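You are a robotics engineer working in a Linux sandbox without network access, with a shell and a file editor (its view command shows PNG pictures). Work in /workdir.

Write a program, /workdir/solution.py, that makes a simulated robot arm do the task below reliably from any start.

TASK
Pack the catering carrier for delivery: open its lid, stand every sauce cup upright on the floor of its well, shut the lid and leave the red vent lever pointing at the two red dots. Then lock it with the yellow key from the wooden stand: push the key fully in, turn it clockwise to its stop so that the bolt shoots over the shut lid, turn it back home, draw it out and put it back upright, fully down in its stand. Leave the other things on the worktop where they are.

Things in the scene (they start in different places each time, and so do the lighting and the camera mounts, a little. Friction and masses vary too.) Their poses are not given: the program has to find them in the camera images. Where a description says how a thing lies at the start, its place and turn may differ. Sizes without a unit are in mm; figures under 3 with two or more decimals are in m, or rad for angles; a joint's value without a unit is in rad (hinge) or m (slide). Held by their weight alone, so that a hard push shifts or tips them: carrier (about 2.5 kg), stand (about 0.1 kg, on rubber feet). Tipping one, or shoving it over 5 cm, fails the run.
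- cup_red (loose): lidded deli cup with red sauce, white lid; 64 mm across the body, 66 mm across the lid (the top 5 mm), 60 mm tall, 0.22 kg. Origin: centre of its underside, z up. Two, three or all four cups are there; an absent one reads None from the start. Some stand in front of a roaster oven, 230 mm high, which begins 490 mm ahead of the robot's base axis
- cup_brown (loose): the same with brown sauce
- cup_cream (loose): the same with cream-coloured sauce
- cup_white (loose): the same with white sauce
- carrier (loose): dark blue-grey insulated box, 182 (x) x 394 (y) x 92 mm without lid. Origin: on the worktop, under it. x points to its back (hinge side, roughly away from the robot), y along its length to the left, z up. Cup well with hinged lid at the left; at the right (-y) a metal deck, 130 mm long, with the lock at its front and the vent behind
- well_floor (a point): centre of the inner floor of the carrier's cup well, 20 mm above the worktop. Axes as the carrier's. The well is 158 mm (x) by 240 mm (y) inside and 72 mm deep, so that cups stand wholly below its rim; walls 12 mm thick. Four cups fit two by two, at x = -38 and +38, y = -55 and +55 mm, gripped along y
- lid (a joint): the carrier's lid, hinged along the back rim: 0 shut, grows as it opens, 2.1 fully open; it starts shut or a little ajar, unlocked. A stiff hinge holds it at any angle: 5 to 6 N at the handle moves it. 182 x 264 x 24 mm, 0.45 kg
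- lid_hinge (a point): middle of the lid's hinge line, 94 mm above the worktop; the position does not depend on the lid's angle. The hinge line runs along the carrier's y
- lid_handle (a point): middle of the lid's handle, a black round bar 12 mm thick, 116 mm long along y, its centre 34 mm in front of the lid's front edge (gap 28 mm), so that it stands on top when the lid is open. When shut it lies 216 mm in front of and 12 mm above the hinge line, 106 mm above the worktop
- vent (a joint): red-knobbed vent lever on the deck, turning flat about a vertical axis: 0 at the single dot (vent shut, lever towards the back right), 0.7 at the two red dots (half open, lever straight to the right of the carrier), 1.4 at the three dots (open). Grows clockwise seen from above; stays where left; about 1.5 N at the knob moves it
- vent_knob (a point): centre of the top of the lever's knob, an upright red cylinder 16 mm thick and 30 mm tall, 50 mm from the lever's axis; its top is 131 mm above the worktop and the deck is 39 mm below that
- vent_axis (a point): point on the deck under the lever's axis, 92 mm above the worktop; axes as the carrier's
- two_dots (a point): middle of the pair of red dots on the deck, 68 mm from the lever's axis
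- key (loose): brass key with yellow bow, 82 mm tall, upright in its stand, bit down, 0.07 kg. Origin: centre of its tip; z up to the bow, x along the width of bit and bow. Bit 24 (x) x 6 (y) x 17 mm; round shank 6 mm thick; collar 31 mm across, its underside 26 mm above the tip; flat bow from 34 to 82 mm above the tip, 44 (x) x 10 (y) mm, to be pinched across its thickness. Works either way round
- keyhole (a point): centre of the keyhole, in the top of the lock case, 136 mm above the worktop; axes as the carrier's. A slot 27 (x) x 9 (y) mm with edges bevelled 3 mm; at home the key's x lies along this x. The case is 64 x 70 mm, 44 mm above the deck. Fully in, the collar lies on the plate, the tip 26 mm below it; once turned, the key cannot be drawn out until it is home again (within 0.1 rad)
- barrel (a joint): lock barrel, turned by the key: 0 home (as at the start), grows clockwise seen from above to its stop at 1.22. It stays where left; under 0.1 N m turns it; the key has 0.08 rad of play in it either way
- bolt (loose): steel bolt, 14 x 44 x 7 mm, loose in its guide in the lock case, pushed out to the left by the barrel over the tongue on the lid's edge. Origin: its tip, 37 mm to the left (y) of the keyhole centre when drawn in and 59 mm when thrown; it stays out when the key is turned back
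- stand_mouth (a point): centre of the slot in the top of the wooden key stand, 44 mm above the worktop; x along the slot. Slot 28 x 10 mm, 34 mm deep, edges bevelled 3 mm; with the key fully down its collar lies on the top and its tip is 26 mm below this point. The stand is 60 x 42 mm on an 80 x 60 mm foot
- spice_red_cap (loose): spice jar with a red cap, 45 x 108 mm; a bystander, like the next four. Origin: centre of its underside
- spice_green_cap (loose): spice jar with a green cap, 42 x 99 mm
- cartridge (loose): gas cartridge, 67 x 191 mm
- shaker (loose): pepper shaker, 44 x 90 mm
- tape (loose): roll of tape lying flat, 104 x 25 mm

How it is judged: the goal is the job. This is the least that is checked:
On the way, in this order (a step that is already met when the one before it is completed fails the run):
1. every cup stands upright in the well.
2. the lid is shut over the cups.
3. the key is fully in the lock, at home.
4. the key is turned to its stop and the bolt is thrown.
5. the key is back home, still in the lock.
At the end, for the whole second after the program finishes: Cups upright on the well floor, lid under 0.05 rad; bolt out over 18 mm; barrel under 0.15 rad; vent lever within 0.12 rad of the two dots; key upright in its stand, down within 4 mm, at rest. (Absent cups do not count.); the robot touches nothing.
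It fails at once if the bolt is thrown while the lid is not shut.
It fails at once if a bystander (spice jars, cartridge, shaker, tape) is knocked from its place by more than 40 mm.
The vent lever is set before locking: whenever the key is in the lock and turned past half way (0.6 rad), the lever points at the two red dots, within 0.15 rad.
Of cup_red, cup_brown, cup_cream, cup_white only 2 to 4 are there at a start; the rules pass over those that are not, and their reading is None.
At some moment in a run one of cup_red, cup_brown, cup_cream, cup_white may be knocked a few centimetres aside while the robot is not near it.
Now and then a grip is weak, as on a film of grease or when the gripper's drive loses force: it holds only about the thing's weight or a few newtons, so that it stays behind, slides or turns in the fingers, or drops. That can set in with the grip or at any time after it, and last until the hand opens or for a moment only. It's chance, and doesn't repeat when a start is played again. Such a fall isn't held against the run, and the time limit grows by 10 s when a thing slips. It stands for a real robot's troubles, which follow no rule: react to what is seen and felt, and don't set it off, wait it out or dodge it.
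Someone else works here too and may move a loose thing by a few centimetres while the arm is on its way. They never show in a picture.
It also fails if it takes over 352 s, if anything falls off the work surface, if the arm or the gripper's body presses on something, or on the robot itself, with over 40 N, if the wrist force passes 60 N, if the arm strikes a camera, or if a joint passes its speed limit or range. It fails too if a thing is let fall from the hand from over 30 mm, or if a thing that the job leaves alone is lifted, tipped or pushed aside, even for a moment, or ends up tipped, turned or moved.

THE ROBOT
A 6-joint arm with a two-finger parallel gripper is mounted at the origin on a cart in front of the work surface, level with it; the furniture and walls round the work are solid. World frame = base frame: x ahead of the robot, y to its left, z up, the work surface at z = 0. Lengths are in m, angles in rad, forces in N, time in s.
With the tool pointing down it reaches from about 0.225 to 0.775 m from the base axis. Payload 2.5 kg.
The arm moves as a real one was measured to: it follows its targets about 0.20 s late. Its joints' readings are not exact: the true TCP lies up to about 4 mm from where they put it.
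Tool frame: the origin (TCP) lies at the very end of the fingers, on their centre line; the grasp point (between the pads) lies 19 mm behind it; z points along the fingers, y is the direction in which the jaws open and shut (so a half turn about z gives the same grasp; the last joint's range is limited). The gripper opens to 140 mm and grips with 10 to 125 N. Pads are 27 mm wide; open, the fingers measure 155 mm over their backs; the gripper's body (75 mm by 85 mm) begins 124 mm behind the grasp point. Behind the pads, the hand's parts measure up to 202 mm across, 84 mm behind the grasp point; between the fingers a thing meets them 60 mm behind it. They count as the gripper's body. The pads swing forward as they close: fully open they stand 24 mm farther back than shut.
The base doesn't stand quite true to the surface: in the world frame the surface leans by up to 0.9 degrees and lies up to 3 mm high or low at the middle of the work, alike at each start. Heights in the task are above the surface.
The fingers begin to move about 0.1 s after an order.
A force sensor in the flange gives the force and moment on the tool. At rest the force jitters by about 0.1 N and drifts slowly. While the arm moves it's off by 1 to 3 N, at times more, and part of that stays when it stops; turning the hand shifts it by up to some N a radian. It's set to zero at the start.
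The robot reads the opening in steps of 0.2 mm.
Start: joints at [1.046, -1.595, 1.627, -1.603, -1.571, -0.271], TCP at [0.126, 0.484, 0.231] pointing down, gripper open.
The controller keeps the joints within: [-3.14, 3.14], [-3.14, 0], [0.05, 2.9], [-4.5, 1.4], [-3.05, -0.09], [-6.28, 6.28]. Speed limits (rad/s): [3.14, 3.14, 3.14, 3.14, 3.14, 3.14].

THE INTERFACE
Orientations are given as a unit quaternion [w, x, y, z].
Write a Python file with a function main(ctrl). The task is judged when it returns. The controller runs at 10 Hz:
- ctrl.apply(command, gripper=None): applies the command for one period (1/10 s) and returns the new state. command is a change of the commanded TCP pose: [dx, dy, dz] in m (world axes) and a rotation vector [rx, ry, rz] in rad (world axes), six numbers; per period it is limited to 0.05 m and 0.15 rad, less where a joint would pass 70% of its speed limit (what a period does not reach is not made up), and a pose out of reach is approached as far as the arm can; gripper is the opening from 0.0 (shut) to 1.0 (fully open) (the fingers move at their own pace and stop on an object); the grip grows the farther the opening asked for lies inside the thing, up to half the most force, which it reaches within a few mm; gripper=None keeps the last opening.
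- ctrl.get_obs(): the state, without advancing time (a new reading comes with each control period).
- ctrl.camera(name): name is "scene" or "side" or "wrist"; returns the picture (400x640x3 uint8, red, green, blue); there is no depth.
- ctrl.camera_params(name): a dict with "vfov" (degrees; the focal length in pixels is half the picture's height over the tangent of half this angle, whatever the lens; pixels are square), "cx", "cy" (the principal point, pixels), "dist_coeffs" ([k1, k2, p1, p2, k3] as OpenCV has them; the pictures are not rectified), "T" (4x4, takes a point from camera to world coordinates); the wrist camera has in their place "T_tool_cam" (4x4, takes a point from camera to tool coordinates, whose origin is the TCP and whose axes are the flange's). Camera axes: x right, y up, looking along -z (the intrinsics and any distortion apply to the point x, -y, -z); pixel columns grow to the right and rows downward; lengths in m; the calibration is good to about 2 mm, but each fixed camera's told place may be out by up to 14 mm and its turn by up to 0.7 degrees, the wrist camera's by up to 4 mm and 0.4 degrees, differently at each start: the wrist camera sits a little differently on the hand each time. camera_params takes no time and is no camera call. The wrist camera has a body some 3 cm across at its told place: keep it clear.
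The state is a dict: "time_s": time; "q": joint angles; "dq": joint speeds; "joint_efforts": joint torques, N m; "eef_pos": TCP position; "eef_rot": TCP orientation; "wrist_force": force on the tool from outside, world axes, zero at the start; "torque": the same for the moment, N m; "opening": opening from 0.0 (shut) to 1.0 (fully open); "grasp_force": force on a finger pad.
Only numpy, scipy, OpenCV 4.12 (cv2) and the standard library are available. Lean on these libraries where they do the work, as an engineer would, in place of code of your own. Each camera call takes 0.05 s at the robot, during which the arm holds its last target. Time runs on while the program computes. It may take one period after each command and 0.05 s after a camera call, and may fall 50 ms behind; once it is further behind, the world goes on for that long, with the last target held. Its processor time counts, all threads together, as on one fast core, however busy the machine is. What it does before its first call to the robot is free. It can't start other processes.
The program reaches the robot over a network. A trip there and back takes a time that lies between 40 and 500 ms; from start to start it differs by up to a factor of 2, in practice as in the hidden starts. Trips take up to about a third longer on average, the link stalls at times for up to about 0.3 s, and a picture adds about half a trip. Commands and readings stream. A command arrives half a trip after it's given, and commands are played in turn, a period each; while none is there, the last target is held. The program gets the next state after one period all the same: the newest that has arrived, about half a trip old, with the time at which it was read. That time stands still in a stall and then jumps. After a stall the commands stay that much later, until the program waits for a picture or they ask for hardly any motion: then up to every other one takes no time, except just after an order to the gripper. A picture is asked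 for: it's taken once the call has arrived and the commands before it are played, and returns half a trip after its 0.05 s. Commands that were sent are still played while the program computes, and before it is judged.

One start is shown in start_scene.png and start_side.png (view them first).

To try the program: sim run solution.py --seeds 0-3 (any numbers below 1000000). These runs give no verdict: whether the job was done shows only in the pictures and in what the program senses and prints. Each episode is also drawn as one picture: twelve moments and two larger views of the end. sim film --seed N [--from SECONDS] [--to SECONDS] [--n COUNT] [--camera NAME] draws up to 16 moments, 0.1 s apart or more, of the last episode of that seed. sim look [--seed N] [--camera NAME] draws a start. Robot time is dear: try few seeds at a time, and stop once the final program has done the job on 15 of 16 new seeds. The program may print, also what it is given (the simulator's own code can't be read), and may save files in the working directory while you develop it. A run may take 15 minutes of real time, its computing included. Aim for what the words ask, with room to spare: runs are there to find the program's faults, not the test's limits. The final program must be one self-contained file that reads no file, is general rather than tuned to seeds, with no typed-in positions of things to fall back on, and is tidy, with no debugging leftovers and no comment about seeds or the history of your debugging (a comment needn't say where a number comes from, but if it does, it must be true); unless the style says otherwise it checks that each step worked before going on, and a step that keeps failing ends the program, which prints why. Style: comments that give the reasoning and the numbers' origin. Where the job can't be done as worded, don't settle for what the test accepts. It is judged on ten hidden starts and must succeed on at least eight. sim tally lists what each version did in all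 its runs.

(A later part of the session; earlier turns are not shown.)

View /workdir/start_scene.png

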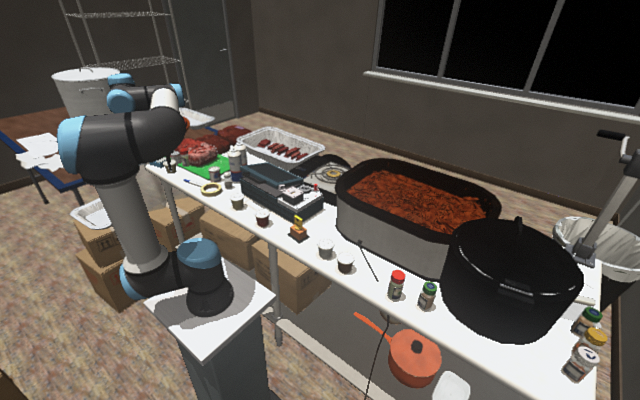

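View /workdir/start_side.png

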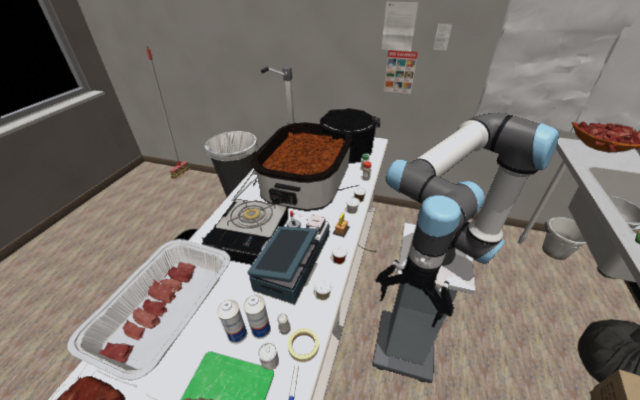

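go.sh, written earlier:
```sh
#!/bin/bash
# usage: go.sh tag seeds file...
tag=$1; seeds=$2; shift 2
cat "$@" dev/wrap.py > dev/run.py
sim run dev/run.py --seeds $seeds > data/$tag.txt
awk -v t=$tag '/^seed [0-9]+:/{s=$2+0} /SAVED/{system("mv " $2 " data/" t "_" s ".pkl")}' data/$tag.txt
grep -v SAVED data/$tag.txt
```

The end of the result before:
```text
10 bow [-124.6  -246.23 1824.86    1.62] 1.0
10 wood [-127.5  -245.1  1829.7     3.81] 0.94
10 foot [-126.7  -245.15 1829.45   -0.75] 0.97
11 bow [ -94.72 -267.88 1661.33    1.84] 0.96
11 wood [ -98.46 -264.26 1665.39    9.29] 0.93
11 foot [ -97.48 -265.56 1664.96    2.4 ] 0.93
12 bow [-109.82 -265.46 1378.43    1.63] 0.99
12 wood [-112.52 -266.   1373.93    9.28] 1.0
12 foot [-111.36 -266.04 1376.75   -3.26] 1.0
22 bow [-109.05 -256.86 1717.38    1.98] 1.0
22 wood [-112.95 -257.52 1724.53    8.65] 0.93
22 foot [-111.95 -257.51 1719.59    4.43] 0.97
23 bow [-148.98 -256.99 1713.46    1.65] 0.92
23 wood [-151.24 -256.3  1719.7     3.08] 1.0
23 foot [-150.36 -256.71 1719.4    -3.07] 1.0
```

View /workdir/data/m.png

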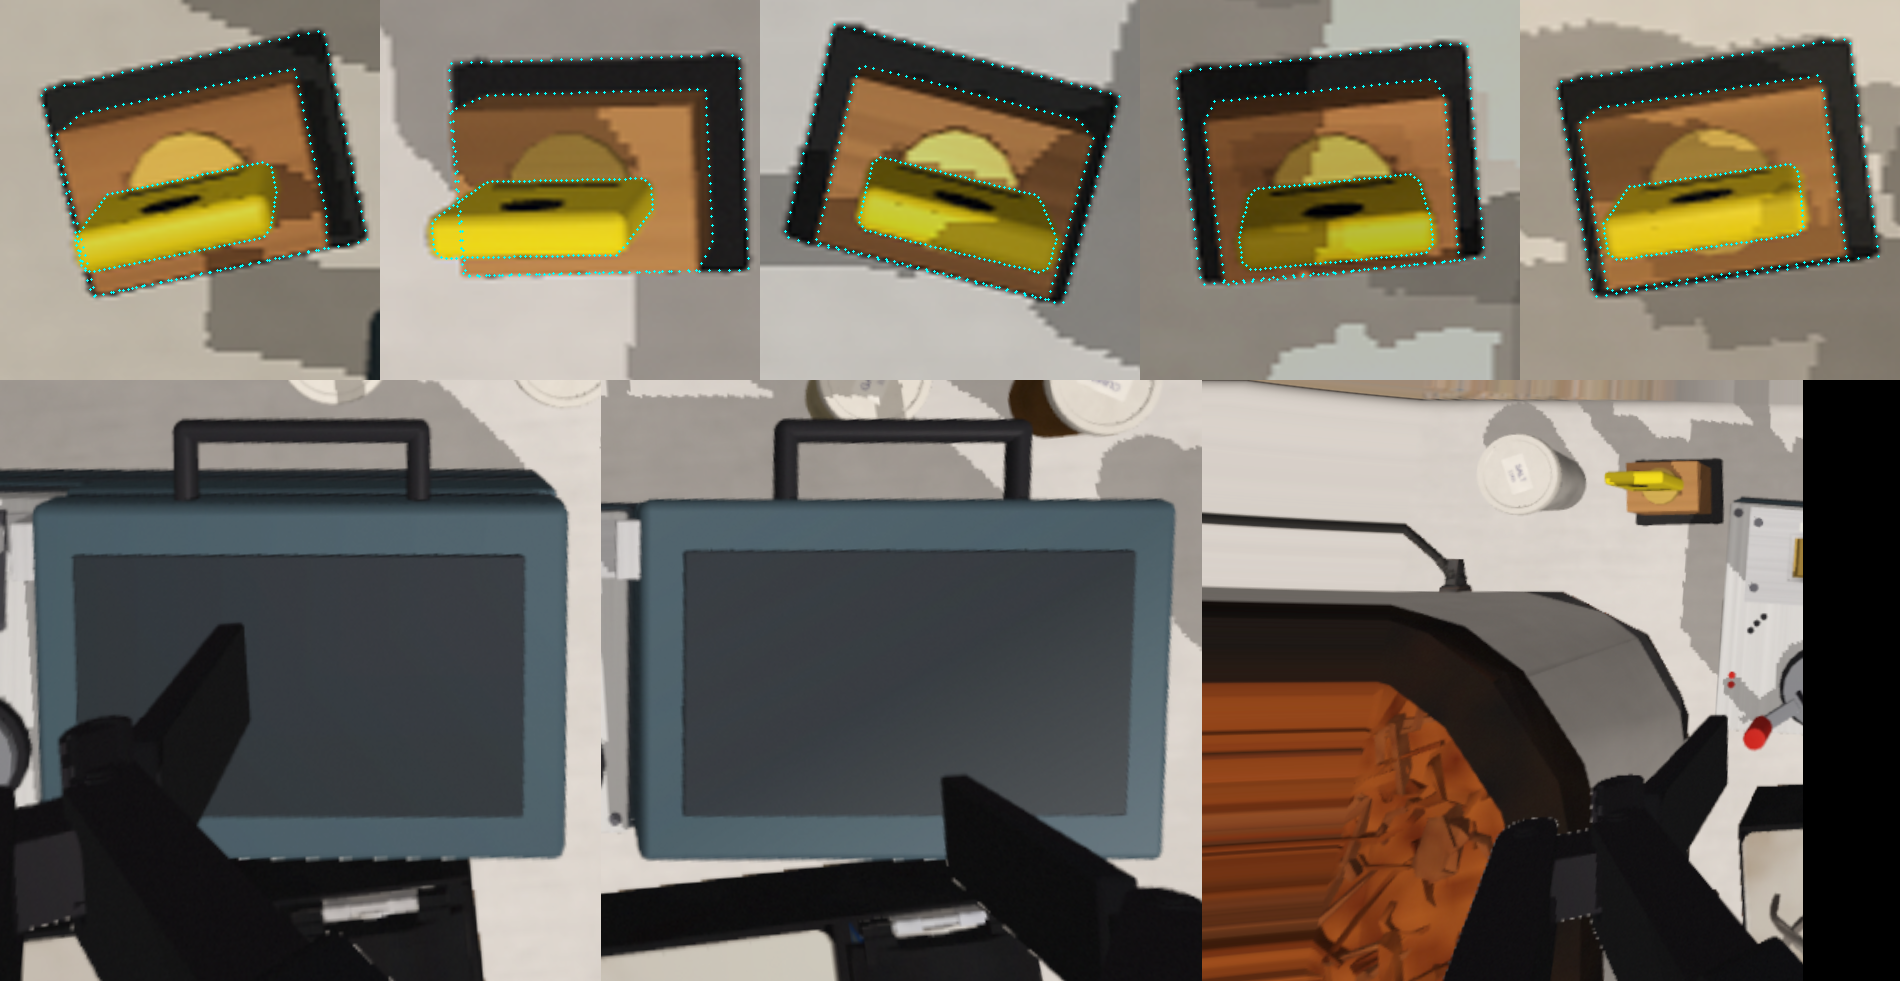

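```bash
cd /workdir; cat > solution.py <<'E'
"""Pack the catering carrier, set its vent and lock it.

Everything is found with the wrist camera, which is first calibrated on the screws and dots
of the carrier's deck. Each thing is looked at again just before it is touched, since things
get moved, and each step is checked by sight or by feel and repeated if it did not work.
Lengths are in m unless they are multiplied by MM. A pose is a 4x4 matrix.
"""
import itertools

import cv2
import numpy as np
from scipy.ndimage import map_coordinates
from scipy.optimize import least_squares
from scipy.spatial.transform import Rotation

cv2.setNumThreads(1)  # all threads' time counts, so more of them gain nothing

MM = 1e-3
DT = 0.1
X, Y, Z = np.eye(3)
STROKE = 140 * MM
PAD_CENTRE = 19 * MM  # the grasp point lies this far behind the TCP

# The carrier in its own frame. What the task does not give was measured in wrist pictures.
KEYHOLE = np.array([-49, -132, 136]) * MM
VENT_AXIS = np.array([48, -114, 92]) * MM
DECK = np.array([0, -132, 92]) * MM
WELL = np.array([0, 65, 20]) * MM
HINGE = np.array([91, 65, 94]) * MM
HANDLE = np.array([-216, 0, 12]) * MM  # from the hinge, lid shut
SLOTS = [WELL + np.array([x, y, 0]) * MM for y in (-55, 55) for x in (38, -38)]
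VENT_GOAL = 0.7
LID_OPEN = 1.9  # leans back far enough to clear the wrist over the rear slots
BARREL_STOP, KEY_PLAY = 1.22, 0.08

CUP_HEIGHT, CUP_RADIUS = 60 * MM, 33 * MM
KEY_DEPTH = 26 * MM  # tip below the mouth when the collar is down, in lock and stand alike
STAND_HEIGHT = 44 * MM


class Failure(Exception):
    """A step keeps failing, or cannot safely be tried again."""


# ---------------------------------------------------------------------------- geometry

def pose(position=(0, 0, 0), rotvec=(0, 0, 0)):
    T = np.eye(4)
    T[:3, :3] = Rotation.from_rotvec(rotvec).as_matrix()
    T[:3, 3] = position
    return T


def to_world(T, points):
    return np.asarray(points) @ T[:3, :3].T + T[:3, 3]


def to_local(T, points):
    return (np.asarray(points) - T[:3, 3]) @ T[:3, :3]


def shifted(T, offset):
    return pose(offset) @ T


def turn_between(A, B):
    return Rotation.from_matrix(B[:3, :3] @ A[:3, :3].T).as_rotvec()


def distance(A, B):
    return np.linalg.norm(A[:3, 3] - B[:3, 3])


def yaw_of(T):
    return np.arctan2(T[1, 0], T[0, 0])


def hand(position, yaw=np.pi, lean=0.0):
    """Tool pose pointing down, camera on the side `yaw`, the wrist leaning to that side.

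    With the default yaw the camera faces away from the roaster and the open lid.
    """
    return pose(position, yaw * Z) @ pose(rotvec=lean * Y) @ pose(rotvec=np.pi * X)


def grid(centre, half_x, half_y, step):
    """Level grid of points; rows run along x, columns along y."""
    nx, ny = round(half_x / step), round(half_y / step)
    x, y = np.meshgrid(np.arange(-nx, nx + 1), np.arange(-ny, ny + 1), indexing="ij")
    return np.stack([x, y, 0 * x], -1) * step + centre


def box(x, y, z0, z1):
    """Corners of an upright box, sizes in mm."""
    return np.array(list(itertools.product((-x / 2, x / 2), (-y / 2, y / 2), (z0, z1)))) * MM


def cylinder(radius, z0, z1):
    """Points on both rims of an upright cylinder, sizes in mm."""
    angles = np.linspace(0, 2 * np.pi, 24, endpoint=False)
    return np.array([(radius * np.cos(a), radius * np.sin(a), z)
                     for a in angles for z in (z0, z1)]) * MM


def mark(x, y, z, radius, dots=((0, 0),)):
    """A dark dot or group of dots, in mm from the keyhole."""
    return KEYHOLE + np.array([x, y, z]) * MM, radius * MM, np.array(dots) * MM


# Four screws on the lock, three on the deck, the two red dots and the three black ones.
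MARKS = [mark(x, y, 0.5, 3.7) for x in (-22, 22) for y in (-29, 29)] + [
    mark(-29.7, -54, -43.5, 3.7), mark(126.5, -54, -43.5, 3.7), mark(126.5, 54.2, -43.5, 3.7),
    mark(96.5, -50, -43.5, 2.6, ((-3.5, 0), (3.5, 0))),
    mark(52.7, -33.9, -43.5, 2.6, ((-5.35, 4.5), (0, 0), (5.35, -4.5)))]
BOW = np.vstack([box(44, 6.4, 35.8, 80.2), box(40.4, 10, 35.8, 80.2), box(40.4, 6.4, 34, 82)])
STAND_BLOCK, STAND_FOOT = box(60, 42, 6, 44), box(80, 60, 0, 6)
KNOB = cylinder(8, 9, 39)  # above the deck


def lid_frame(angle):
    return pose(HINGE, angle * Y)


def knob_frame(angle):
    return pose(VENT_AXIS, (VENT_GOAL - angle) * Z) @ pose(-50 * MM * Y)


# ------------------------------------------------------------------------------ vision

class Lens:
    """The wrist camera's model; calibrate() improves `mount` and `focal`."""

    def __init__(self, params):
        self.focal = 200 / np.tan(np.radians(params["vfov"]) / 2)
        self.centre = np.array([params["cx"], params["cy"]])
        self.k1 = params["dist_coeffs"][0]  # the lens's other coefficients are zero
        self.mount = np.array(params["T_tool_cam"])


class View:
    """A wrist picture with the tool pose it was taken from."""

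    def __init__(self, image, lens, tool):
        self.image, self.lens, self.tool = image, lens, tool
        # In the logarithm an edge is as strong in shadow as in light; 20 quiets dark noise.
        self.log = np.log(image.astype(np.float32) + 20)

    @property
    def camera(self):
        return self.tool @ self.lens.mount

    def project(self, points):
        p = to_local(self.camera, points)
        xy = p[..., :2] * [1, -1] / np.maximum(-p[..., 2:], MM)
        r2 = np.minimum((xy * xy).sum(-1, keepdims=True), 2.0)
        return self.lens.centre + self.lens.focal * xy * (1 + self.lens.k1 * r2)

    def rectify(self, layer, points):
        """The layer seen at a 2-D array of world points; zero outside the picture."""
        return cv2.remap(layer, self.project(points).astype(np.float32), None, cv2.INTER_LINEAR)

    def probe(self, layer, points):
        """Like rectify(), but smooth enough for numerical derivatives."""
        return map_coordinates(layer, self.project(points).T[::-1], output=float, order=1,
                               mode="nearest")

    def mask(self, colour):
        """Colours are told by channel ratios, which shadows leave alone."""
        r, g, b = cv2.split(self.image.astype(np.float32) + 4)
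        if colour == "yellow":
            found = (g > 0.76 * r) & (g < 1.1 * r) & (b < 0.3 * g) & (r > 45)
        elif colour == "warm":  # wood, brass and yellow
            found = (b < 0.58 * r) & (g > 0.5 * r) & (g < 1.1 * r) & (r > 40)
        elif colour == "red":
            found = (g < 0.45 * r) & (b < 0.45 * r) & (g < 1.6 * b) & (r > 45)
        else:  # black
            found = np.maximum(np.maximum(r, g), b) < 70
        return found.astype(np.uint8)


def peak(score):
    """Sub-cell offset of a map's maximum from its middle, and the maximum."""
    i, j = np.unravel_index(np.argmax(score), score.shape)
    at = np.array([i, j], float)
    if 0 < i < score.shape[0] - 1 and 0 < j < score.shape[1] - 1:
        for axis, (a, b, c) in enumerate((score[i - 1:i + 2, j], score[i, j - 1:j + 2])):
            at[axis] += 0.5 * (a - c) / min(a - 2 * b + c, -1e-9)
    return at - (np.array(score.shape) - 1) / 2, float(score[i, j])


def dot_score(view, points, step, radius, dots):
    """Normalised correlation of a rectified patch with a group of dark dots."""
    patch = view.rectify(view.log, points)[..., 1]  # in green, red dots are dark too
    size = 2 * round(6 * MM / step) + 1
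    disc = cv2.getStructuringElement(cv2.MORPH_ELLIPSE, (size, size))
    dark = cv2.morphologyEx(patch, cv2.MORPH_BLACKHAT, disc)  # drops the edges of shadows
    offsets = grid(0, *(np.abs(dots).max(0) + radius + 2 * MM), step)[..., None, :2] - dots
    shape = np.clip((radius - np.linalg.norm(offsets, axis=-1).min(-1)) / (1.5 * MM) + 0.5, 0, 1)
    shape = ((shape - shape.mean()) / (shape.std() * shape.size)).astype(np.float32)
    window = shape.shape[::-1]
    variance = cv2.blur(dark * dark, window) - cv2.blur(dark, window) ** 2
    return cv2.filter2D(dark, -1, shape) / np.sqrt(variance + 0.04 ** 2)


def search_carrier(view, around):
    """Rough carrier pose: the place, keyhole within 11 cm of `around`, with most dots matched."""
    half, pad = 110, 145  # cells of 1 mm; no mark is farther than `pad` from the keyhole
    maps = {}
    for z in {point[2] for point, _, _ in MARKS}:
        points = grid(np.r_[around[:2], z], (half + pad) * MM, (half + pad) * MM, MM)
        score = np.maximum(dot_score(view, points, MM, 3.2 * MM, np.zeros((1, 2))), 0) ** 2
        maps[z] = cv2.GaussianBlur(cv2.dilate(score, np.ones((3, 3))), (0, 0), 1)
    best, carrier, size = -1, None, 2 * half + 1
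    for yaw in np.arange(-0.6, 0.6, 0.015):
        T = pose(rotvec=yaw * Z)
        total = np.zeros((size, size), np.float32)
        for point, _, dots in MARKS:
            for dot in dots:
                offset = to_world(T, point - KEYHOLE + np.r_[dot, 0])
                i, j = pad + np.round(offset[:2] / MM).astype(int)
                total += maps[point[2]][i:i + size, j:j + size]
        at, score = peak(total)
        if score > best:
            T[:2, 3] = around[:2] + at * MM - to_world(T, KEYHOLE)[:2]
            best, carrier = score, T
    return carrier


def find_marks(view, carrier):
    """The marks seen within 4 mm of where `carrier` puts them: model points and pixels."""
    step, reach = 0.5 * MM, 8
    points, pixels = [], []
    for point, radius, dots in MARKS:
        patch = to_world(carrier, grid(point, 24 * MM, 24 * MM, step))
        score = dot_score(view, patch, step, radius, dots)
        near = slice(len(score) // 2 - reach, len(score) // 2 + reach + 1)
        at, best = peak(score[near, near])
        if best > 0.65 and np.abs(at).max() < reach:
            points.append(point)
            pixels.append(view.project(to_world(carrier, point + np.r_[at * step, 0])))
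    return np.array(points), np.array(pixels)


def calibrate(lens, sightings, carrier):
    """Fit camera mount, focal length and carrier pose to marks seen from several sides."""
    mount, focal = lens.mount, lens.focal
    spread = np.array([2.5 * MM] * 3 + [0.004] * 3 + [0.006])  # about the task's tolerances

    def residuals(v):
        lens.mount, lens.focal = shifted(mount, v[:3]) @ pose(rotvec=v[3:6]), focal * (1 + v[6])
        T = carrier @ pose(v[7:10], v[10:])
        errors = [view.project(to_world(T, points)) - pixels for view, points, pixels in sightings]
        return np.r_[np.concatenate(errors).ravel() / 0.25, v[:7] / spread]  # marks: 0.25 px

    fit = least_squares(residuals, np.zeros(13), x_scale=MM, loss="soft_l1", f_scale=2)
    if np.median(np.abs(residuals(fit.x))) > 2:
        raise Failure("the views of the carrier's deck do not agree")
    print('DBG calib', np.round(fit.x * 1e3, 1), np.std(fit.fun) * .25)
    return carrier @ pose(fit.x[7:10], fit.x[10:])


def slid(T, v):
    """T moved over the worktop by v = (x, y, turn) in its own axes."""
    return T @ pose((v[0], v[1], 0), v[2] * Z)


def track_carrier(view, carrier, least):
    """Carrier pose refined from a close guess, or None if under `least` marks agree."""
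    points, pixels = find_marks(view, carrier)
    if len(points) < least:
        return None
    fit = least_squares(
        lambda v: (view.project(to_world(slid(carrier, v), points)) - pixels).ravel(),
        np.zeros(3), x_scale=[MM, MM, 0.01], loss="soft_l1", f_scale=0.4)
    agree = np.linalg.norm(fit.fun.reshape(-1, 2), axis=1) < 1.2
    return slid(carrier, fit.x) if agree.sum() >= least else None


def find_cups(view, frame, centre, half_x, half_y):
    """Upright cups standing round `centre` (in `frame`): their undersides' world positions.

    A white lid on the white worktop shows only as two faint circles, its rim and a groove.
    So edges are scored by their direction alone: about 0.7 for a lid, under 0.45 for clutter.
    """
    pad = 44  # cells of 1 mm, room for the kernels
    points = grid(centre + CUP_HEIGHT * Z, half_x + pad * MM, half_y + pad * MM, MM)
    patch = cv2.GaussianBlur(view.rectify(view.log, to_world(frame, points)), (0, 0), 0.6)
    gx, gy = cv2.Sobel(patch, -1, 0, 1) / 8, cv2.Sobel(patch, -1, 1, 0) / 8
    strength = (gx * gx + gy * gy).mean(-1) + 0.004 ** 2
    cos2, sin2 = (gx * gx - gy * gy).mean(-1) / strength, (2 * gx * gy).mean(-1) / strength
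    cells = grid(0, pad, pad, 1)
    r, twice = np.hypot(cells[..., 0], cells[..., 1]), 2 * np.arctan2(cells[..., 1], cells[..., 0])
    rings = np.exp(-(r - 32.8) ** 2) + 0.65 * np.exp(-(r - 27.2) ** 2)
    rings /= rings.sum()
    score = cv2.filter2D(cos2, -1, rings * np.cos(twice))
    score += cv2.filter2D(sin2, -1, rings * np.sin(twice))
    score = score[pad:-pad, pad:-pad].copy()
    cups = []
    while True:
        at, best = peak(score)
        if best < 0.5:
            return cups
        i, j = np.unravel_index(np.argmax(score), score.shape)
        cv2.circle(score, (int(j), int(i)), 55, 0, -1)
        window = patch[i:i + 2 * pad + 1, j:j + 2 * pad + 1]
        warmth = window[..., 0] - window[..., 2]
        # The hole of the roll of tape is such a circle too, but is yellow all round.
        tape = np.percentile(warmth[(r > 35) & (r < 42)], 25) > np.median(warmth[r < 22]) + 0.12
        print('DBG cup', np.round((centre + np.r_[at * MM, 0]) * 1e3, 1), round(best, 2), tape)
        if not tape:
            cups.append(to_world(frame, centre + np.r_[at * MM, 0]))


def edge_distance(mask):
    """Distance in pixels to the mask's outline, negative inside."""
    outside = cv2.distanceTransform(1 - mask, cv2.DIST_L2, 5)
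    inside = cv2.distanceTransform(mask, cv2.DIST_L2, 5)
    return cv2.GaussianBlur(np.clip(outside - inside + mask - 0.5, -50, 50).astype(np.float32),
                            (0, 0), 0.7)


def outline(view, T, corners, count=80):
    """Model points spread evenly over the outline of a convex body at pose T."""
    pixels = view.project(to_world(T, corners))
    hull = cv2.convexHull(pixels.astype(np.float32), returnPoints=False).ravel()
    hull = np.r_[hull, hull[0]]
    along = np.r_[0, np.cumsum(np.linalg.norm(np.diff(pixels[hull], axis=0), axis=1))]
    at = np.linspace(0, along[-1], count, endpoint=False)
    return np.stack([np.interp(at, along, corners[hull, k]) for k in range(3)], -1)


def fit_outlines(view, parts, place, scale):
    """Fit the parameters v of the pose place(v), from zero, so that outlines meet masks' edges.

    `parts` are (corners, edge_distance) pairs. Returns v and the share of outline that fits.
    """
    v = np.zeros(len(scale))
    for tolerance in (4.0, 1.5, 0.7):  # pixels; hidden stretches drop out as it narrows
        rims = [(outline(view, place(v), corners), edges) for corners, edges in parts]
        fit = least_squares(
            lambda u: np.concatenate([view.probe(e, to_world(place(u), p)) for p, e in rims]),
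            v, x_scale=scale, loss="cauchy", f_scale=tolerance, max_nfev=25)
        v = fit.x
    return v, np.mean(np.abs(fit.fun) < 1.2)


def find_stand(view, table, centre, half_x, half_y):
    """Pose of the key stand (on the worktop, x along its slot and to the left), or None."""
    warm = view.mask("warm")
    points = grid(np.r_[centre[:2], STAND_HEIGHT], half_x + 0.05, half_y + 0.05, 2 * MM)
    top = view.rectify(warm.astype(np.float32), to_world(table, points))
    cells, best, stand = grid(0, 0.05, 0.05, 2 * MM), 0.35, None
    for yaw in np.arange(0, np.pi, 0.13):
        x, y, _ = np.abs(to_local(pose(rotvec=yaw * Z), cells)).transpose(2, 0, 1) / MM
        inside = (x < 30) & (y < 21)
        border = (x < 39) & (y < 30) & ~inside
        kernel = inside / inside.sum() - border / border.sum()
        at, score = peak(cv2.filter2D(top, -1, kernel)[25:-25, 25:-25])
        if score > best:
            best, stand = score, slid(table, np.r_[centre[:2] + at * 2 * MM, yaw])
    if stand is None:
        return None
    parts = [(STAND_BLOCK, edge_distance(warm)),
             (STAND_FOOT, edge_distance(warm | view.mask("black")))]
    v, share = fit_outlines(view, parts, lambda u: slid(stand, u), [MM, MM, 0.03])
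    print('DBG stand', np.round(slid(stand, v)[:3, 3] * 1e3, 1), round(yaw_of(slid(stand, v)), 3), best, share)
    return slid(stand, v) if share > 0.5 else None


def fit_key(view, key):
    """Pose of an upright key near the pose `key`, or None if it is not there."""
    parts = [(BOW, edge_distance(view.mask("yellow")))]
    v, share = fit_outlines(view, parts, lambda u: slid(key, u), [MM, MM, 0.05])
    print('DBG key', np.round(v * 1e3, 1), share)
    return slid(key, v) if share > 0.6 and np.hypot(*v[:2]) < 6 * MM else None


def find_vent(view, carrier):
    """The vent lever's angle, or None."""
    edges = edge_distance(view.mask("red"))

    def misfit(angle):
        T = carrier @ knob_frame(angle)
        return np.minimum(np.abs(view.probe(edges, to_world(T, outline(view, T, KNOB)))), 5).mean()

    rough = min(np.arange(-0.2, 1.6, 0.04), key=misfit)
    v, share = fit_outlines(view, [(KNOB, edges)],
                            lambda u: carrier @ knob_frame(rough + u[0]), [0.02])
    print('DBG vent', rough + v[0], share)
    return rough + v[0] if share > 0.4 else None


def find_lid(views, carrier):
    """The lid's angle, or None: where the edges of its handle and outline show best."""
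    # Lines in mm in the lid's frame, with the radius of the bar they run through.
    lines = [((-216, -50, 12), (-216, 50, 12), 6)]
    for side in (-1, 1):
        lines += [((-208, 58 * side, 12), (-188, 58 * side, 12), 6),
                  ((-150, 110 * side, 24.5), (-32, 110 * side, 24.5), 0),
                  ((-170, 132 * side, 3), (-30, 132 * side, 3), 0)]
    lines.append(((-156, -100, 24.5), (-156, 100, 24.5), 0))
    angles = np.arange(-0.06, 2.16, 0.005)
    frames = np.array([carrier @ lid_frame(a) for a in angles])
    scores = []
    for view, (start, end, radius) in itertools.product(views, lines):
        local = np.linspace(start, end, 24) * MM
        points = local @ frames[:, :3, :3].transpose(0, 2, 1) + frames[:, None, :3, 3]
        across = np.cross(points - view.camera[:3, 3], points[:, -1:] - points[:, :1])
        across *= MM / np.linalg.norm(across, axis=-1, keepdims=True)
        for offset in {-radius, radius}:
            near, far = (view.rectify(view.log, points + (offset + d) * across) for d in (-1, 1))
            step = np.linalg.norm(near - far, axis=-1) * ((near * far).min(-1) > 0)
            scores.append((step / (step + 0.15)).mean(1))
    score = np.mean(scores, 0)
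    i = np.argmax(score); print('DBG lid', angles[i], score[i], score[np.abs(angles - angles[i]) > .04].max())
    return angles[np.argmax(score)] if score.max() > 0.25 else None


# --------------------------------------------------------------------------------- arm

class Arm:
    """Streams poses to the controller and keeps track of the pose that was commanded."""

    def __init__(self, ctrl):
        self.ctrl = ctrl
        self.lens = Lens(ctrl.camera_params("wrist"))
        self.obs = ctrl.get_obs()
        self.target = self.tool
        self.jaws = STROKE  # the opening asked for

    @property
    def tool(self):
        turn = Rotation.from_quat(np.roll(self.obs["eef_rot"], -1))
        return pose(self.obs["eef_pos"], turn.as_rotvec())

    @property
    def gap(self):
        return self.obs["opening"] * STROKE

    @property
    def wrench(self):
        return np.r_[self.obs["wrist_force"], self.obs["torque"]]

    def step(self, T):
        command = np.r_[T[:3, 3] - self.target[:3, 3], turn_between(self.target, T)]
        self.obs = self.ctrl.apply(command, float(np.clip(self.jaws / STROKE, 0, 1)))
        self.target = T

    def hold(self, periods):
        """Stand still; returns the mean wrench."""
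        readings = []
        for _ in range(periods):
            self.step(self.target)
            readings.append(self.wrench)
        return np.mean(readings, 0)

    def plan(self, waypoints, speed, spin):
        """One pose per period through the waypoints, with soft starts, stops and corners."""
        poses = [self.target]
        for goal in waypoints:
            start = poses[-1]
            shift, turn = goal[:3, 3] - start[:3, 3], turn_between(start, goal)
            n = int(max(np.linalg.norm(shift) / speed, np.linalg.norm(turn) / spin) / DT) + 1
            for s in np.arange(1, n + 1) / n:
                T = pose(start[:3, 3] + s * shift, s * turn)
                T[:3, :3] = T[:3, :3] @ start[:3, :3]
                poses.append(T)
        ramp = 4 if speed > 0.06 else 2
        poses = np.array([poses[0]] * (ramp - 2) + poses + [poses[-1]] * (ramp - 1))
        windows = [poses[i:i + ramp] for i in range(len(poses) - ramp + 1)]
        return [pose(w[:, :3, 3].mean(0), Rotation.from_matrix(w[:, :3, :3]).mean().as_rotvec())
                for w in windows]

    def move(self, *waypoints, speed=0.28, spin=1.2):
        """Free move. The default rates keep all joints under the controller's 70% limit."""
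        for T in self.plan(waypoints, speed, spin):
            self.step(T)

    def settle(self):
        """Wait until the late-running arm has arrived, or has stopped short."""
        for waited in range(25):
            self.step(self.target)
            arrived = (distance(self.tool, self.target) < 0.4 * MM
                       and np.linalg.norm(turn_between(self.tool, self.target)) < 0.003)
            if arrived or (waited > 9 and np.abs(self.obs["dq"]).max() < 0.005):
                return

    def feel(self, goal, speed, limit, zero):
        """Move straight to `goal`, but stop where it resists by `limit` N. True if it did."""
        way = goal[:3, 3] - self.target[:3, 3]
        way /= np.linalg.norm(way)
        for T in self.plan([goal], speed, 0.5) + [goal] * 10:
            self.step(T)
            if (zero - self.wrench)[:3] @ way > limit:
                # The commands have run ahead of the reading: take that lead back at once.
                self.step(shifted(T, way * (way @ (self.tool[:3, 3] - T[:3, 3]))))
                return True
            if T is goal and distance(self.tool, goal) < 0.4 * MM:
                break
        return False

    def look(self):
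        self.settle()
        image = self.ctrl.camera("wrist")
        self.obs = self.ctrl.get_obs()
        if distance(self.tool, self.target) > 2 * MM:  # the controller has cut a command short
            print('DBG RESYNC', self.tool[:3, 3] - self.target[:3, 3])
            self.hold(5)
            self.target = self.tool
        return View(image, self.lens, self.tool)

    def open(self, gap):
        self.jaws = gap
        for _ in range(25):
            self.step(self.target)
            if abs(self.gap - gap) < 1.5 * MM:
                return

    def grip(self, width, force):
        """Close on a thing `width` wide with about `force` N. True if it is held."""
        self.jaws = width - 1 * MM
        for _ in range(4):
            self.hold(4)
            for _ in range(20):
                before = self.gap
                self.hold(1)
                if abs(self.gap - before) < 0.3 * MM and (
                        self.obs["grasp_force"] > 1 or self.gap < self.jaws + 1 * MM):
                    break
            print('DBG grip', self.jaws, self.gap, self.obs["grasp_force"])
            if self.obs["grasp_force"] > 0.7 * force or self.gap < width - 5 * MM:
                break
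            self.jaws -= 1 * MM
        return self.holding and abs(self.gap - width) < 5 * MM

    @property
    def holding(self):
        return self.obs["grasp_force"] > 0.5


# --------------------------------------------------------------------------------- job

def hand_points(gap):
    """Points on the outside of the hand, in the tool frame, at a given opening."""
    half = gap / MM / 2
    knuckles = 64 + 0.53 * half  # 101 mm when fully open
    levels = [(0, 13.5, half), (0, 13.5, half + 8), (30, 13.5, half + 12), (60, 15, half + 24),
              (80, 19, (half + 24 + knuckles) / 2), (103, 19, knuckles), (143, 38, 60),
              (175, 38, 43), (205, 38, 43)]
    return np.array([(sx * x, sy * y, -back) for back, x, y in levels
                     for sx in (-1, 0, 1) for sy in (-1, 1)]) * MM


def box_clearance(points, T, low, high):
    p = to_local(T, points)
    beyond = np.maximum(np.array(low) * MM - p, p - np.array(high) * MM)
    return (np.linalg.norm(np.maximum(beyond, 0), axis=1) + np.minimum(beyond.max(1), 0)).min()


class Job:
    TRIES = 4
    CUP_GRASP = 26 * MM  # TCP above a cup's underside: the pads cover the cup's upper half
    CUP_JAWS = 84 * MM
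    KEY_JAWS = 30 * MM
    # The hand on the middle of the bow, leaning so that the camera sees the key's side.
    KEY_GRASP = hand(59 * MM * Z, 0, 0.3) @ pose(PAD_CENTRE * Z)

    def __init__(self, ctrl):
        self.arm = Arm(ctrl)
        self.carrier = self.table = self.stand = None
        self.lid = None
        self.cups = []  # those still to be packed

    def say(self, text):
        print(f"{self.arm.obs['time_s']:6.1f} s  {text}")

    def travel(self, goal, height):
        """Go to `goal`, crossing over at `height` or above."""
        here = self.arm.target
        self.arm.move(*[shifted(T, (height - T[2, 3]) * Z) for T in (here, goal)
                        if T[2, 3] < height - 5 * MM], goal)

    # ---- finding the carrier

    def deck_view(self, yaw, lean=0.0):
        """Tool pose with the deck in the part of the picture that the fingers leave free."""
        return self.carrier @ hand(DECK + 0.115 * Z, yaw, lean) @ pose(-0.04 * X)

    def find_carrier(self):
        """Find the deck and calibrate on it: turning shows the mount's x and y, leaning its z."""
        arm = self.arm
        arm.move(hand((0.42, 0.33, 0.27), 2.5), hand((0.56, 0.10, 0.27)))
        view = arm.look()
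        self.carrier = search_carrier(view, view.camera[:3, 3] + 0.03 * X)
        if len(find_marks(view, self.carrier)[0]) < 5:
            raise Failure("the carrier's deck is not in sight")
        sightings = []
        for yaw, lean in ((4.4, 0), (np.pi, 0.5), (np.pi, 0), (np.pi / 2, 0)):
            arm.move(self.deck_view(yaw, lean))
            view = arm.look()
            rough = search_carrier(view, to_world(self.carrier, KEYHOLE))
            sightings.append((view, *find_marks(view, rough)))
        self.carrier = calibrate(arm.lens, sightings, self.carrier)
        # The carrier's underside gives the worktop's plane, which leans a little.
        normal = self.carrier[:3, 2]
        self.table = pose(normal @ self.carrier[:3, 3] / normal[2] * Z, np.cross(Z, normal))
        self.say("carrier found, camera calibrated")

    def update_carrier(self, view):
        """Measure the carrier's pose anew. False if the view does not show enough of the deck."""
        found = track_carrier(view, self.carrier, 5)
        if found is None:
            rough = search_carrier(view, to_world(self.carrier, KEYHOLE))
            level = slid(self.table, np.r_[rough[:2, 3], yaw_of(rough)])
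            offset = to_local(level, to_world(rough, KEYHOLE)) - KEYHOLE
            found = track_carrier(view, slid(level, np.r_[offset[:2], 0]), 5)
        if found is not None:
            print('DBG carrier moved', np.round((to_world(found, KEYHOLE) - to_world(self.carrier, KEYHOLE)) * 1e3, 1), round(yaw_of(found) - yaw_of(self.carrier), 4))
            self.carrier = found
        else: print('DBG carrier not seen')
        return found is not None

    # ---- lid

    def inspect_lid(self):
        """Measure carrier and lid from the front, where the lid shows at any angle."""
        arm = self.arm
        arm.jaws = STROKE
        for offset in (0.0, -0.04, 0.03):
            arm.move(self.carrier @ hand((-0.07, -0.01 + offset, 0.36), lean=0.25))
            view = arm.look()
            if self.update_carrier(view):
                self.lid = find_lid([view], self.carrier)
                if self.lid is not None:
                    return
        raise Failure("cannot make out the carrier and its lid")

    def handle_grasp(self, angle):
        """The hand on the handle, jaws across the bar, which turns between the pads.

        The wrist leans towards the robot throughout, or the open lid would be out of reach.
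        """
        bar = to_world(lid_frame(angle), HANDLE)
        return self.carrier @ pose(bar, -0.5 * Y) @ hand((0, 0, 0), np.pi / 2) @ pose(17 * MM * Z)

    def swing_lid(self, goal):
        arm = self.arm
        grasp = self.handle_grasp(self.lid)
        arm.jaws = 32 * MM
        arm.move(shifted(grasp @ pose(-0.05 * Z), 0.02 * Z), grasp @ pose(-0.035 * Z))
        arm.open(32 * MM)
        arm.look()
        zero = arm.hold(2)
        if not arm.feel(grasp, 0.04, 8, zero) and arm.grip(12 * MM, 25):
            n = int(abs(goal - self.lid) / 0.5 / DT) + 8
            s = np.linspace(0, 1, n + 1)[1:]
            for angle in self.lid + (goal - self.lid) * s * s * (3 - 2 * s):
                arm.step(self.handle_grasp(angle))
                if np.linalg.norm((arm.wrench - zero)[:3]) > 30 or not arm.holding:
                    self.say("lost hold of the lid")
                    break
            arm.settle()
        arm.open(32 * MM)
        arm.move(arm.target @ pose(-0.05 * Z))

    def set_lid(self, goal, tolerance):
        for attempt in range(self.TRIES + 1):
            self.inspect_lid()
            if abs(self.lid - goal) < tolerance:
                self.say(f"lid at {self.lid:.2f} rad")
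                return
            if attempt < self.TRIES:
                self.swing_lid(goal)
        raise Failure(f"the lid stays at {self.lid:.2f} rad instead of {goal}")

    # ---- cups

    def survey(self):
        """Look along the strip of worktop between its front edge and the carrier and roaster."""
        self.cups = []
        self.arm.jaws = STROKE
        for y in sorted((0.28, 0.02, -0.22), key=lambda y: abs(y - self.arm.target[1, 3])):
            self.travel(hand((0.45, y, 0.26)), 0.25)
            view = self.arm.look()
            self.note_cups(find_cups(view, self.table, np.array([0.44, y, 0]), 0.11, 0.21))
            if abs(y) < 0.1:
                self.stand = find_stand(view, self.table, np.array([0.44, y]), 0.1, 0.22)
        if self.stand is None:
            raise Failure("the key stand is not in sight")

    def note_cups(self, seen):
        for cup in seen:
            self.cups = [c for c in self.cups if np.linalg.norm(c - cup) > 0.055] + [cup]

    def cup_grasp(self, cup, others):
        """The turn and lean of the hand that leave it most room round a cup."""
        shape = hand_points(self.CUP_JAWS)

        def merit(choice):
            points = to_world(self.on_cup(cup, *choice), shape)
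            room = [box_clearance(points, np.eye(4), (490, -700, 0), (900, -40, 235)),  # roaster
                    box_clearance(points, self.carrier, (-91, -197, 0), (91, 197, 94)),
                    box_clearance(points, self.carrier, (-81, -167, 0), (-17, -97, 136)),
                    box_clearance(points, self.stand, (-30, -21, 0), (30, 21, 100))]
            for other in others:
                p = points - other
                beside = np.hypot(p[:, 0], p[:, 1]) - CUP_RADIUS
                room.append(np.maximum(beside, p[:, 2] - CUP_HEIGHT).min())
            return min(*room, 15 * MM) - 2 * MM * abs(choice[0] - np.pi) - 5 * MM * choice[1]

        best = max(itertools.product(np.pi + np.arange(-8, 9) * np.pi / 16, (0, 0.15, 0.3)), key=merit)
        print('DBG grasp', best, merit(best))
        return best

    def on_cup(self, cup, yaw, lean):
        """Tool pose with the grasp point on the axis of a standing cup."""
        at = to_local(self.table, cup) + (self.CUP_GRASP + PAD_CENTRE + 8 * MM) * Z
        return self.table @ hand(at, yaw, lean) @ pose((PAD_CENTRE + 8 * MM) * Z)

    def pick_cup(self, cup):
        """Grip the cup last seen at `cup`. Returns its place and the hand's lean, or None."""
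        arm = self.arm
        arm.jaws = STROKE
        self.travel(hand((min(cup[0] + 0.02, 0.445), cup[1], 0.15)), 0.19)
        seen = find_cups(arm.look(), self.table, to_local(self.table, cup), 0.09, 0.15)
        self.cups = [c for c in self.cups if c is not cup]
        self.note_cups(seen)
        if not seen:
            return None
        cup = min(seen, key=lambda c: np.linalg.norm(c - cup))
        yaw, lean = self.cup_grasp(cup, [c for c in self.cups if c is not cup])
        arm.jaws = self.CUP_JAWS
        above = shifted(self.on_cup(cup, yaw, lean), 0.048 * Z)
        self.travel(above, 0.13)
        arm.open(self.CUP_JAWS)
        close = find_cups(arm.look(), self.table, to_local(self.table, cup), 0.008, 0.008)
        if not close:
            return None
        zero = arm.hold(1)
        if arm.feel(self.on_cup(close[0], yaw, lean), 0.05, 8, zero) or not arm.grip(66 * MM, 25):
            arm.open(self.CUP_JAWS)
            arm.move(above)
            return None
        self.cups = [c for c in self.cups if c is not cup]
        return close[0], lean

    def place_cup(self, cup, lean, slot):
        arm = self.arm

        def over(point, height):
            at = to_world(self.carrier, np.r_[point[:2], height])
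            return self.on_cup(at, yaw_of(self.carrier) + np.pi, lean)

        carry = 0.135  # of the cup's underside; the key stands 100 mm high
        route = [shifted(arm.target, (carry - cup[2]) * Z)]
        start = to_local(self.carrier, cup)
        if start[1] < -0.04:  # round the front of the lock
            route += [over((-0.145, max(start[1], -0.2)), carry), over((-0.145, -0.03), carry)]
        arm.move(*route, over((0.0, 0.03), carry), speed=0.22)
        self.update_carrier(arm.look())
        if not arm.holding:
            self.say("lost a cup")
            return False
        arm.move(over(slot, 0.125), over(slot, 0.105), speed=0.15)
        arm.settle()
        zero = arm.hold(2)
        if not arm.feel(over(slot, slot[2] + 4 * MM), 0.05, 5, zero):
            arm.feel(over(slot, slot[2] - 3 * MM), 0.006, 2, zero)
        print('DBG placed', to_local(over(slot, slot[2]), arm.tool[:3, 3]) * 1e3)
        arm.open(78 * MM)
        arm.move(shifted(arm.target, 0.07 * Z), speed=0.12)
        return True

    def inspect_well(self):
        """The cups that stand on the well's floor, in the carrier's frame."""
        arm = self.arm
        self.travel(self.carrier @ hand((0.03, 0.045, 0.2)), 0.16)
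        arm.open(STROKE)
        view = arm.look()
        self.update_carrier(view)
        return [to_local(self.carrier, c) for c in find_cups(view, self.carrier, WELL, 0.05, 0.09)]

    def pack_cups(self):
        self.survey()
        packed = []
        for _ in range(10):
            if not self.cups:
                self.survey()
                if not self.cups:
                    return
            held = self.pick_cup(max(self.cups, key=lambda c: c[1]))
            if held is None:
                continue
            slot = next(s for s in SLOTS if all(np.linalg.norm(s - c) > 0.068 for c in packed))
            self.place_cup(*held, slot)
            packed = self.inspect_well()
            self.say(f"{len(packed)} cups in the well")
        raise Failure("cups are left on the worktop")

    # ---- vent

    def set_vent(self):
        arm = self.arm

        def on_knob(angle):
            at = knob_frame(angle)[:3, 3] + 19 * MM * Z
            return self.carrier @ hand(at, np.pi / 2)

        for attempt in range(self.TRIES + 1):
            arm.jaws = 40 * MM
            self.travel(self.deck_view(np.pi / 2) @ pose(-0.03 * X), 0.19)
            view = arm.look()
            angle = find_vent(view, self.carrier) if self.update_carrier(view) else None
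            if angle is not None and abs(angle - VENT_GOAL) < 0.05:
                self.say(f"vent at {angle:.2f} rad")
                return
            if angle is None or attempt == self.TRIES:
                continue
            arm.move(shifted(on_knob(angle), 0.05 * Z), shifted(on_knob(angle), 0.03 * Z))
            arm.settle()
            if not arm.feel(on_knob(angle), 0.04, 6, arm.hold(1)) and arm.grip(16 * MM, 10):
                arm.move(*[on_knob(a) for a in np.linspace(angle, VENT_GOAL, 6)[1:]], speed=0.03)
                arm.settle()
            arm.open(40 * MM)
        raise Failure("the vent lever cannot be set")

    # ---- key

    def take_key(self, key):
        arm = self.arm
        arm.jaws = self.KEY_JAWS
        self.travel(shifted(key @ self.KEY_GRASP, 0.06 * Z), 0.19)
        arm.open(self.KEY_JAWS)
        key = fit_key(arm.look(), key)
        if key is None:
            return False
        if arm.feel(key @ self.KEY_GRASP, 0.05, 6, arm.hold(1)):
            return False
        return arm.grip(10 * MM, 25)

    def inspect_stand(self):
        arm = self.arm
        self.travel(self.stand @ hand((-0.065, 0, 0.2), 0), 0.2)
        self.stand = find_stand(arm.look(), self.table, self.stand[:3, 3], 0.08, 0.08)

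    def insert_key(self, seat):
        arm = self.arm

        def at(height):
            return seat @ pose(height * Z) @ self.KEY_GRASP

        self.travel(at(KEY_DEPTH + 12 * MM), 0.2)
        arm.look()
        zero = arm.hold(3)
        hit = (arm.feel(at(KEY_DEPTH - 7 * MM), 0.01, 3, zero) or arm.feel(at(3 * MM), 0.02, 4, zero)
               or arm.feel(at(-3 * MM), 0.004, 3, zero))
        arm.hold(4)
        print('DBG inserted', hit, to_local(seat, (arm.tool @ np.linalg.inv(self.KEY_GRASP))[:3, 3]) * 1e3, arm.wrench - zero)
        return arm.target @ np.linalg.inv(self.KEY_GRASP)

    def lock(self):
        arm = self.arm
        self.inspect_stand()
        if not self.take_key(self.stand @ pose((STAND_HEIGHT - KEY_DEPTH) * Z)):
            raise Failure("key")
        arm.look()
        arm.move(shifted(arm.target, 0.035 * Z), speed=0.04)
        self.travel(self.deck_view(np.pi) @ pose((-0.02, 0, -0.02)), 0.22)
        self.update_carrier(arm.look())
        key = self.insert_key(self.carrier @ pose(KEYHOLE - KEY_DEPTH * Z, np.pi * Z))
        self.say("key in")

        def turned(angle):
            return key @ pose(rotvec=-angle * Z) @ self.KEY_GRASP

        arm.move(*[turned(a) for a in np.linspace(0, 1.18, 20)[1:]], spin=0.7)
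        arm.settle()
        zero = arm.hold(2)
        for angle in np.arange(1.19, 1.42, 0.01):
            arm.step(turned(angle))
            if (arm.wrench - zero)[5] > 0.3:
                break
        self.say(f"turned {angle}")
        arm.move(*[turned(a) for a in np.linspace(angle, -KEY_PLAY, 22)[1:]], spin=0.7)
        arm.settle()
        arm.move(turned(0))
        arm.look()
        arm.feel(shifted(arm.target, 0.035 * Z), 0.02, 10, arm.hold(2))
        self.travel(self.deck_view(np.pi) @ pose((-0.02, 0.05, -0.02)), 0.22)
        arm.look()
        self.inspect_stand()
        self.insert_key(self.stand @ pose((STAND_HEIGHT - KEY_DEPTH) * Z))
        arm.open(self.KEY_JAWS)
        arm.move(shifted(arm.target, 0.06 * Z), speed=0.1)
        fit_key(arm.look(), self.stand @ pose((STAND_HEIGHT - KEY_DEPTH) * Z))

    def run(self):
        self.find_carrier()
        self.set_lid(LID_OPEN, 0.12)
        self.pack_cups()
        self.set_lid(0.0, 0.02)
        self.set_vent()
        self.lock()
        self.say("done")


def main(ctrl):
    job = Job(ctrl)
    try:
        job.run()
    except Failure as reason:
        job.say(f"giving up: {reason}")
E
dev/go.sh a 0 solution.py
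```

```text
seed 0: stopped at 131.75 s: the force at the wrist passed 60 N (131.75 s, 1.02 s of it while the program computed)
  peaks (forces smoothed over 0.04 s; joint_speed as a share of its limit): {'wrist_N': 60.29, 'joint_speed': 0.48}; upsets: ['cup_red knocked at 49.5 s']
  printed:
    DBG calib [  1.4  -0.8   1.4   1.7  -1.6  -5.7  -3.1   0.   -0.8   0.4  -7.9 -11.9
      -9.8] 0.18059126661127972
      12.8 s  carrier found, camera calibrated
    DBG carrier moved [-0.1  0.4 -0. ] -0.0013
    DBG lid 0.23499999999999988 0.65352774 0.5593839
    DBG grip 0.011 0.011343 9.579040110111237
    DBG grip 0.009999999999999998 0.010746 20.025343000888824
    DBG carrier moved [-0.1 -0.2  0. ] 0.0016
    DBG lid 1.899999999999999 0.5022858 0.45554438
      30.1 s  lid at 1.90 rad
    DBG cup [391.6 275.1   0. ] 0.83 False
    DBG cup [401.6 148.5   0. ] 0.64 False
    DBG cup [401.6 147.    0. ] 0.8 False
    DBG cup [ 447.8 -122.4    0. ] 0.59 False
    DBG stand [437.2 -10.1   0.8] 1.822 0.8948048949241638 0.9875
    DBG cup [ 448.7 -123.7    0. ] 0.79 False
    DBG cup [ 425.4 -225.3    0. ] 0.71 False
    DBG cup [390. 275.   0.] 0.74 False
    DBG cup [401.6 148.3   0. ] 0.63 False
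    DBG grasp (np.float64(3.141592653589793), 0) 0.015
    DBG cup [390.7 275.2   0. ] 0.67 False
    DBG grip 0.065 0.06527200000000001 7.761895543662831
    DBG grip 0.064 0.06467500000000001 18.253876936796587
    DBG carrier moved [-0.2 -0.1 -0. ] -0.0015
    DBG placed [-0.35364037  0.10935105 -0.44598357]
    DBG carrier moved [-0.1  0.  -0. ] -0.0019
    DBG cup [37.5 10.7 20. ] 0.69 False
      54.8 s  1 cups in the well
    DBG cup [402.5 147.7   0. ] 0.73 False
    DBG grasp (np.float64(3.141592653589793), 0) 0.015
    DBG cup [402.2 148.2  -0. ] 0.62 False
    DBG grip 0.065 0.065073 4.725285516851727
    DBG grip 0.064 0.064476 14.350335129693121
    DBG grip 0.063 0.063879 26.027434427305707
    DBG carrier moved [ 0.1 -0.1  0. ] 0.0009
    DBG placed [-0.3266338   0.06061725 -0.4732477 ]
    DBG carrier moved [-0.1  0.  -0. ] -0.001
    DBG cup [-37.8  11.5  20. ] 0.83 False
    DBG cup [37.5 10.7 20. ] 0.69 False
      73.0 s  2 cups in the well
    DBG cup [ 380.9 -113.     0. ] 0.79 False
    DBG cup [ 425.3 -224.5    0. ] 0.66 False
    DBG grasp (np.float64(3.141592653589793), 0) 0.015
    DBG cup [ 381.8 -112.6    0. ] 0.71 False
    DBG grip 0.065 0.06527200000000001 6.555911133636982
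    DBG grip 0.064 0.06467500000000001 16.725255908095278
    DBG grip 0.063 0.06407800000000001 28.68905762443319
    DBG carrier moved [ 0. -0.  0.] 0.0012
    DBG placed [-0.25190288  0.13425828 -0.49298175]
    DBG carrier moved [-0.1  0.  -0. ] -0.0013
    DBG cup [-37.8  11.6  20. ] 0.83 False
    DBG cup [ 38.8 120.7  20. ] 0.8 False
    DBG cup [37.5 10.7 20. ] 0.7 False
      94.1 s  3 cups in the well
    DBG cup [ 424.8 -224.6    0. ] 0.69 False
    DBG grasp (np.float64(3.141592653589793), 0) 0.015
    DBG cup [ 425.  -223.8    0. ] 0.68 False
    DBG grip 0.065 0.06527200000000001 4.719429375400068
    DBG grip 0.064 0.064476 14.786073932991712
    DBG grip 0.063 0.063879 26.8943977978779
    DBG carrier moved [ 0.1 -0.   0. ] 0.0012
    DBG placed [-0.31642045  0.11497256  0.16153799]
    DBG carrier moved [-0.1  0.  -0. ] -0.0014
    DBG cup [-38.  119.2  20. ] 0.85 False
    DBG cup [-37.9  11.6  20. ] 0.82 False
    DBG cup [ 38.8 120.7  20. ] 0.8 False
    DBG cup [37.4 10.7 20. ] 0.7 False
     115.7 s  4 cups in the well
    DBG cup [525.8 259.    0. ] 0.85 False
    DBG cup [520.4 373.9   0. ] 0.85 False
    DBG stand [437.2 -10.1   0.8] 1.823 0.8933721780776978 0.99375
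    DBG cup [522.5 368.4   0. ] 0.77 False
    DBG cup [603.2 373.    0. ] 0.76 False
    DBG grasp (np.float64(2.552544031041707), 0.3) -0.03682269967759551
    DBG cup [522.4 368.6   0. ] 0.77 False
    DBG cup [603.2 373.1   0. ] 0.75 False
    DBG grasp (np.float64(3.5342917352885173), 0) -0.03433364612403466
seed 0 drawn, picture: /workdir/pics/film_10_0.png
1 run
```

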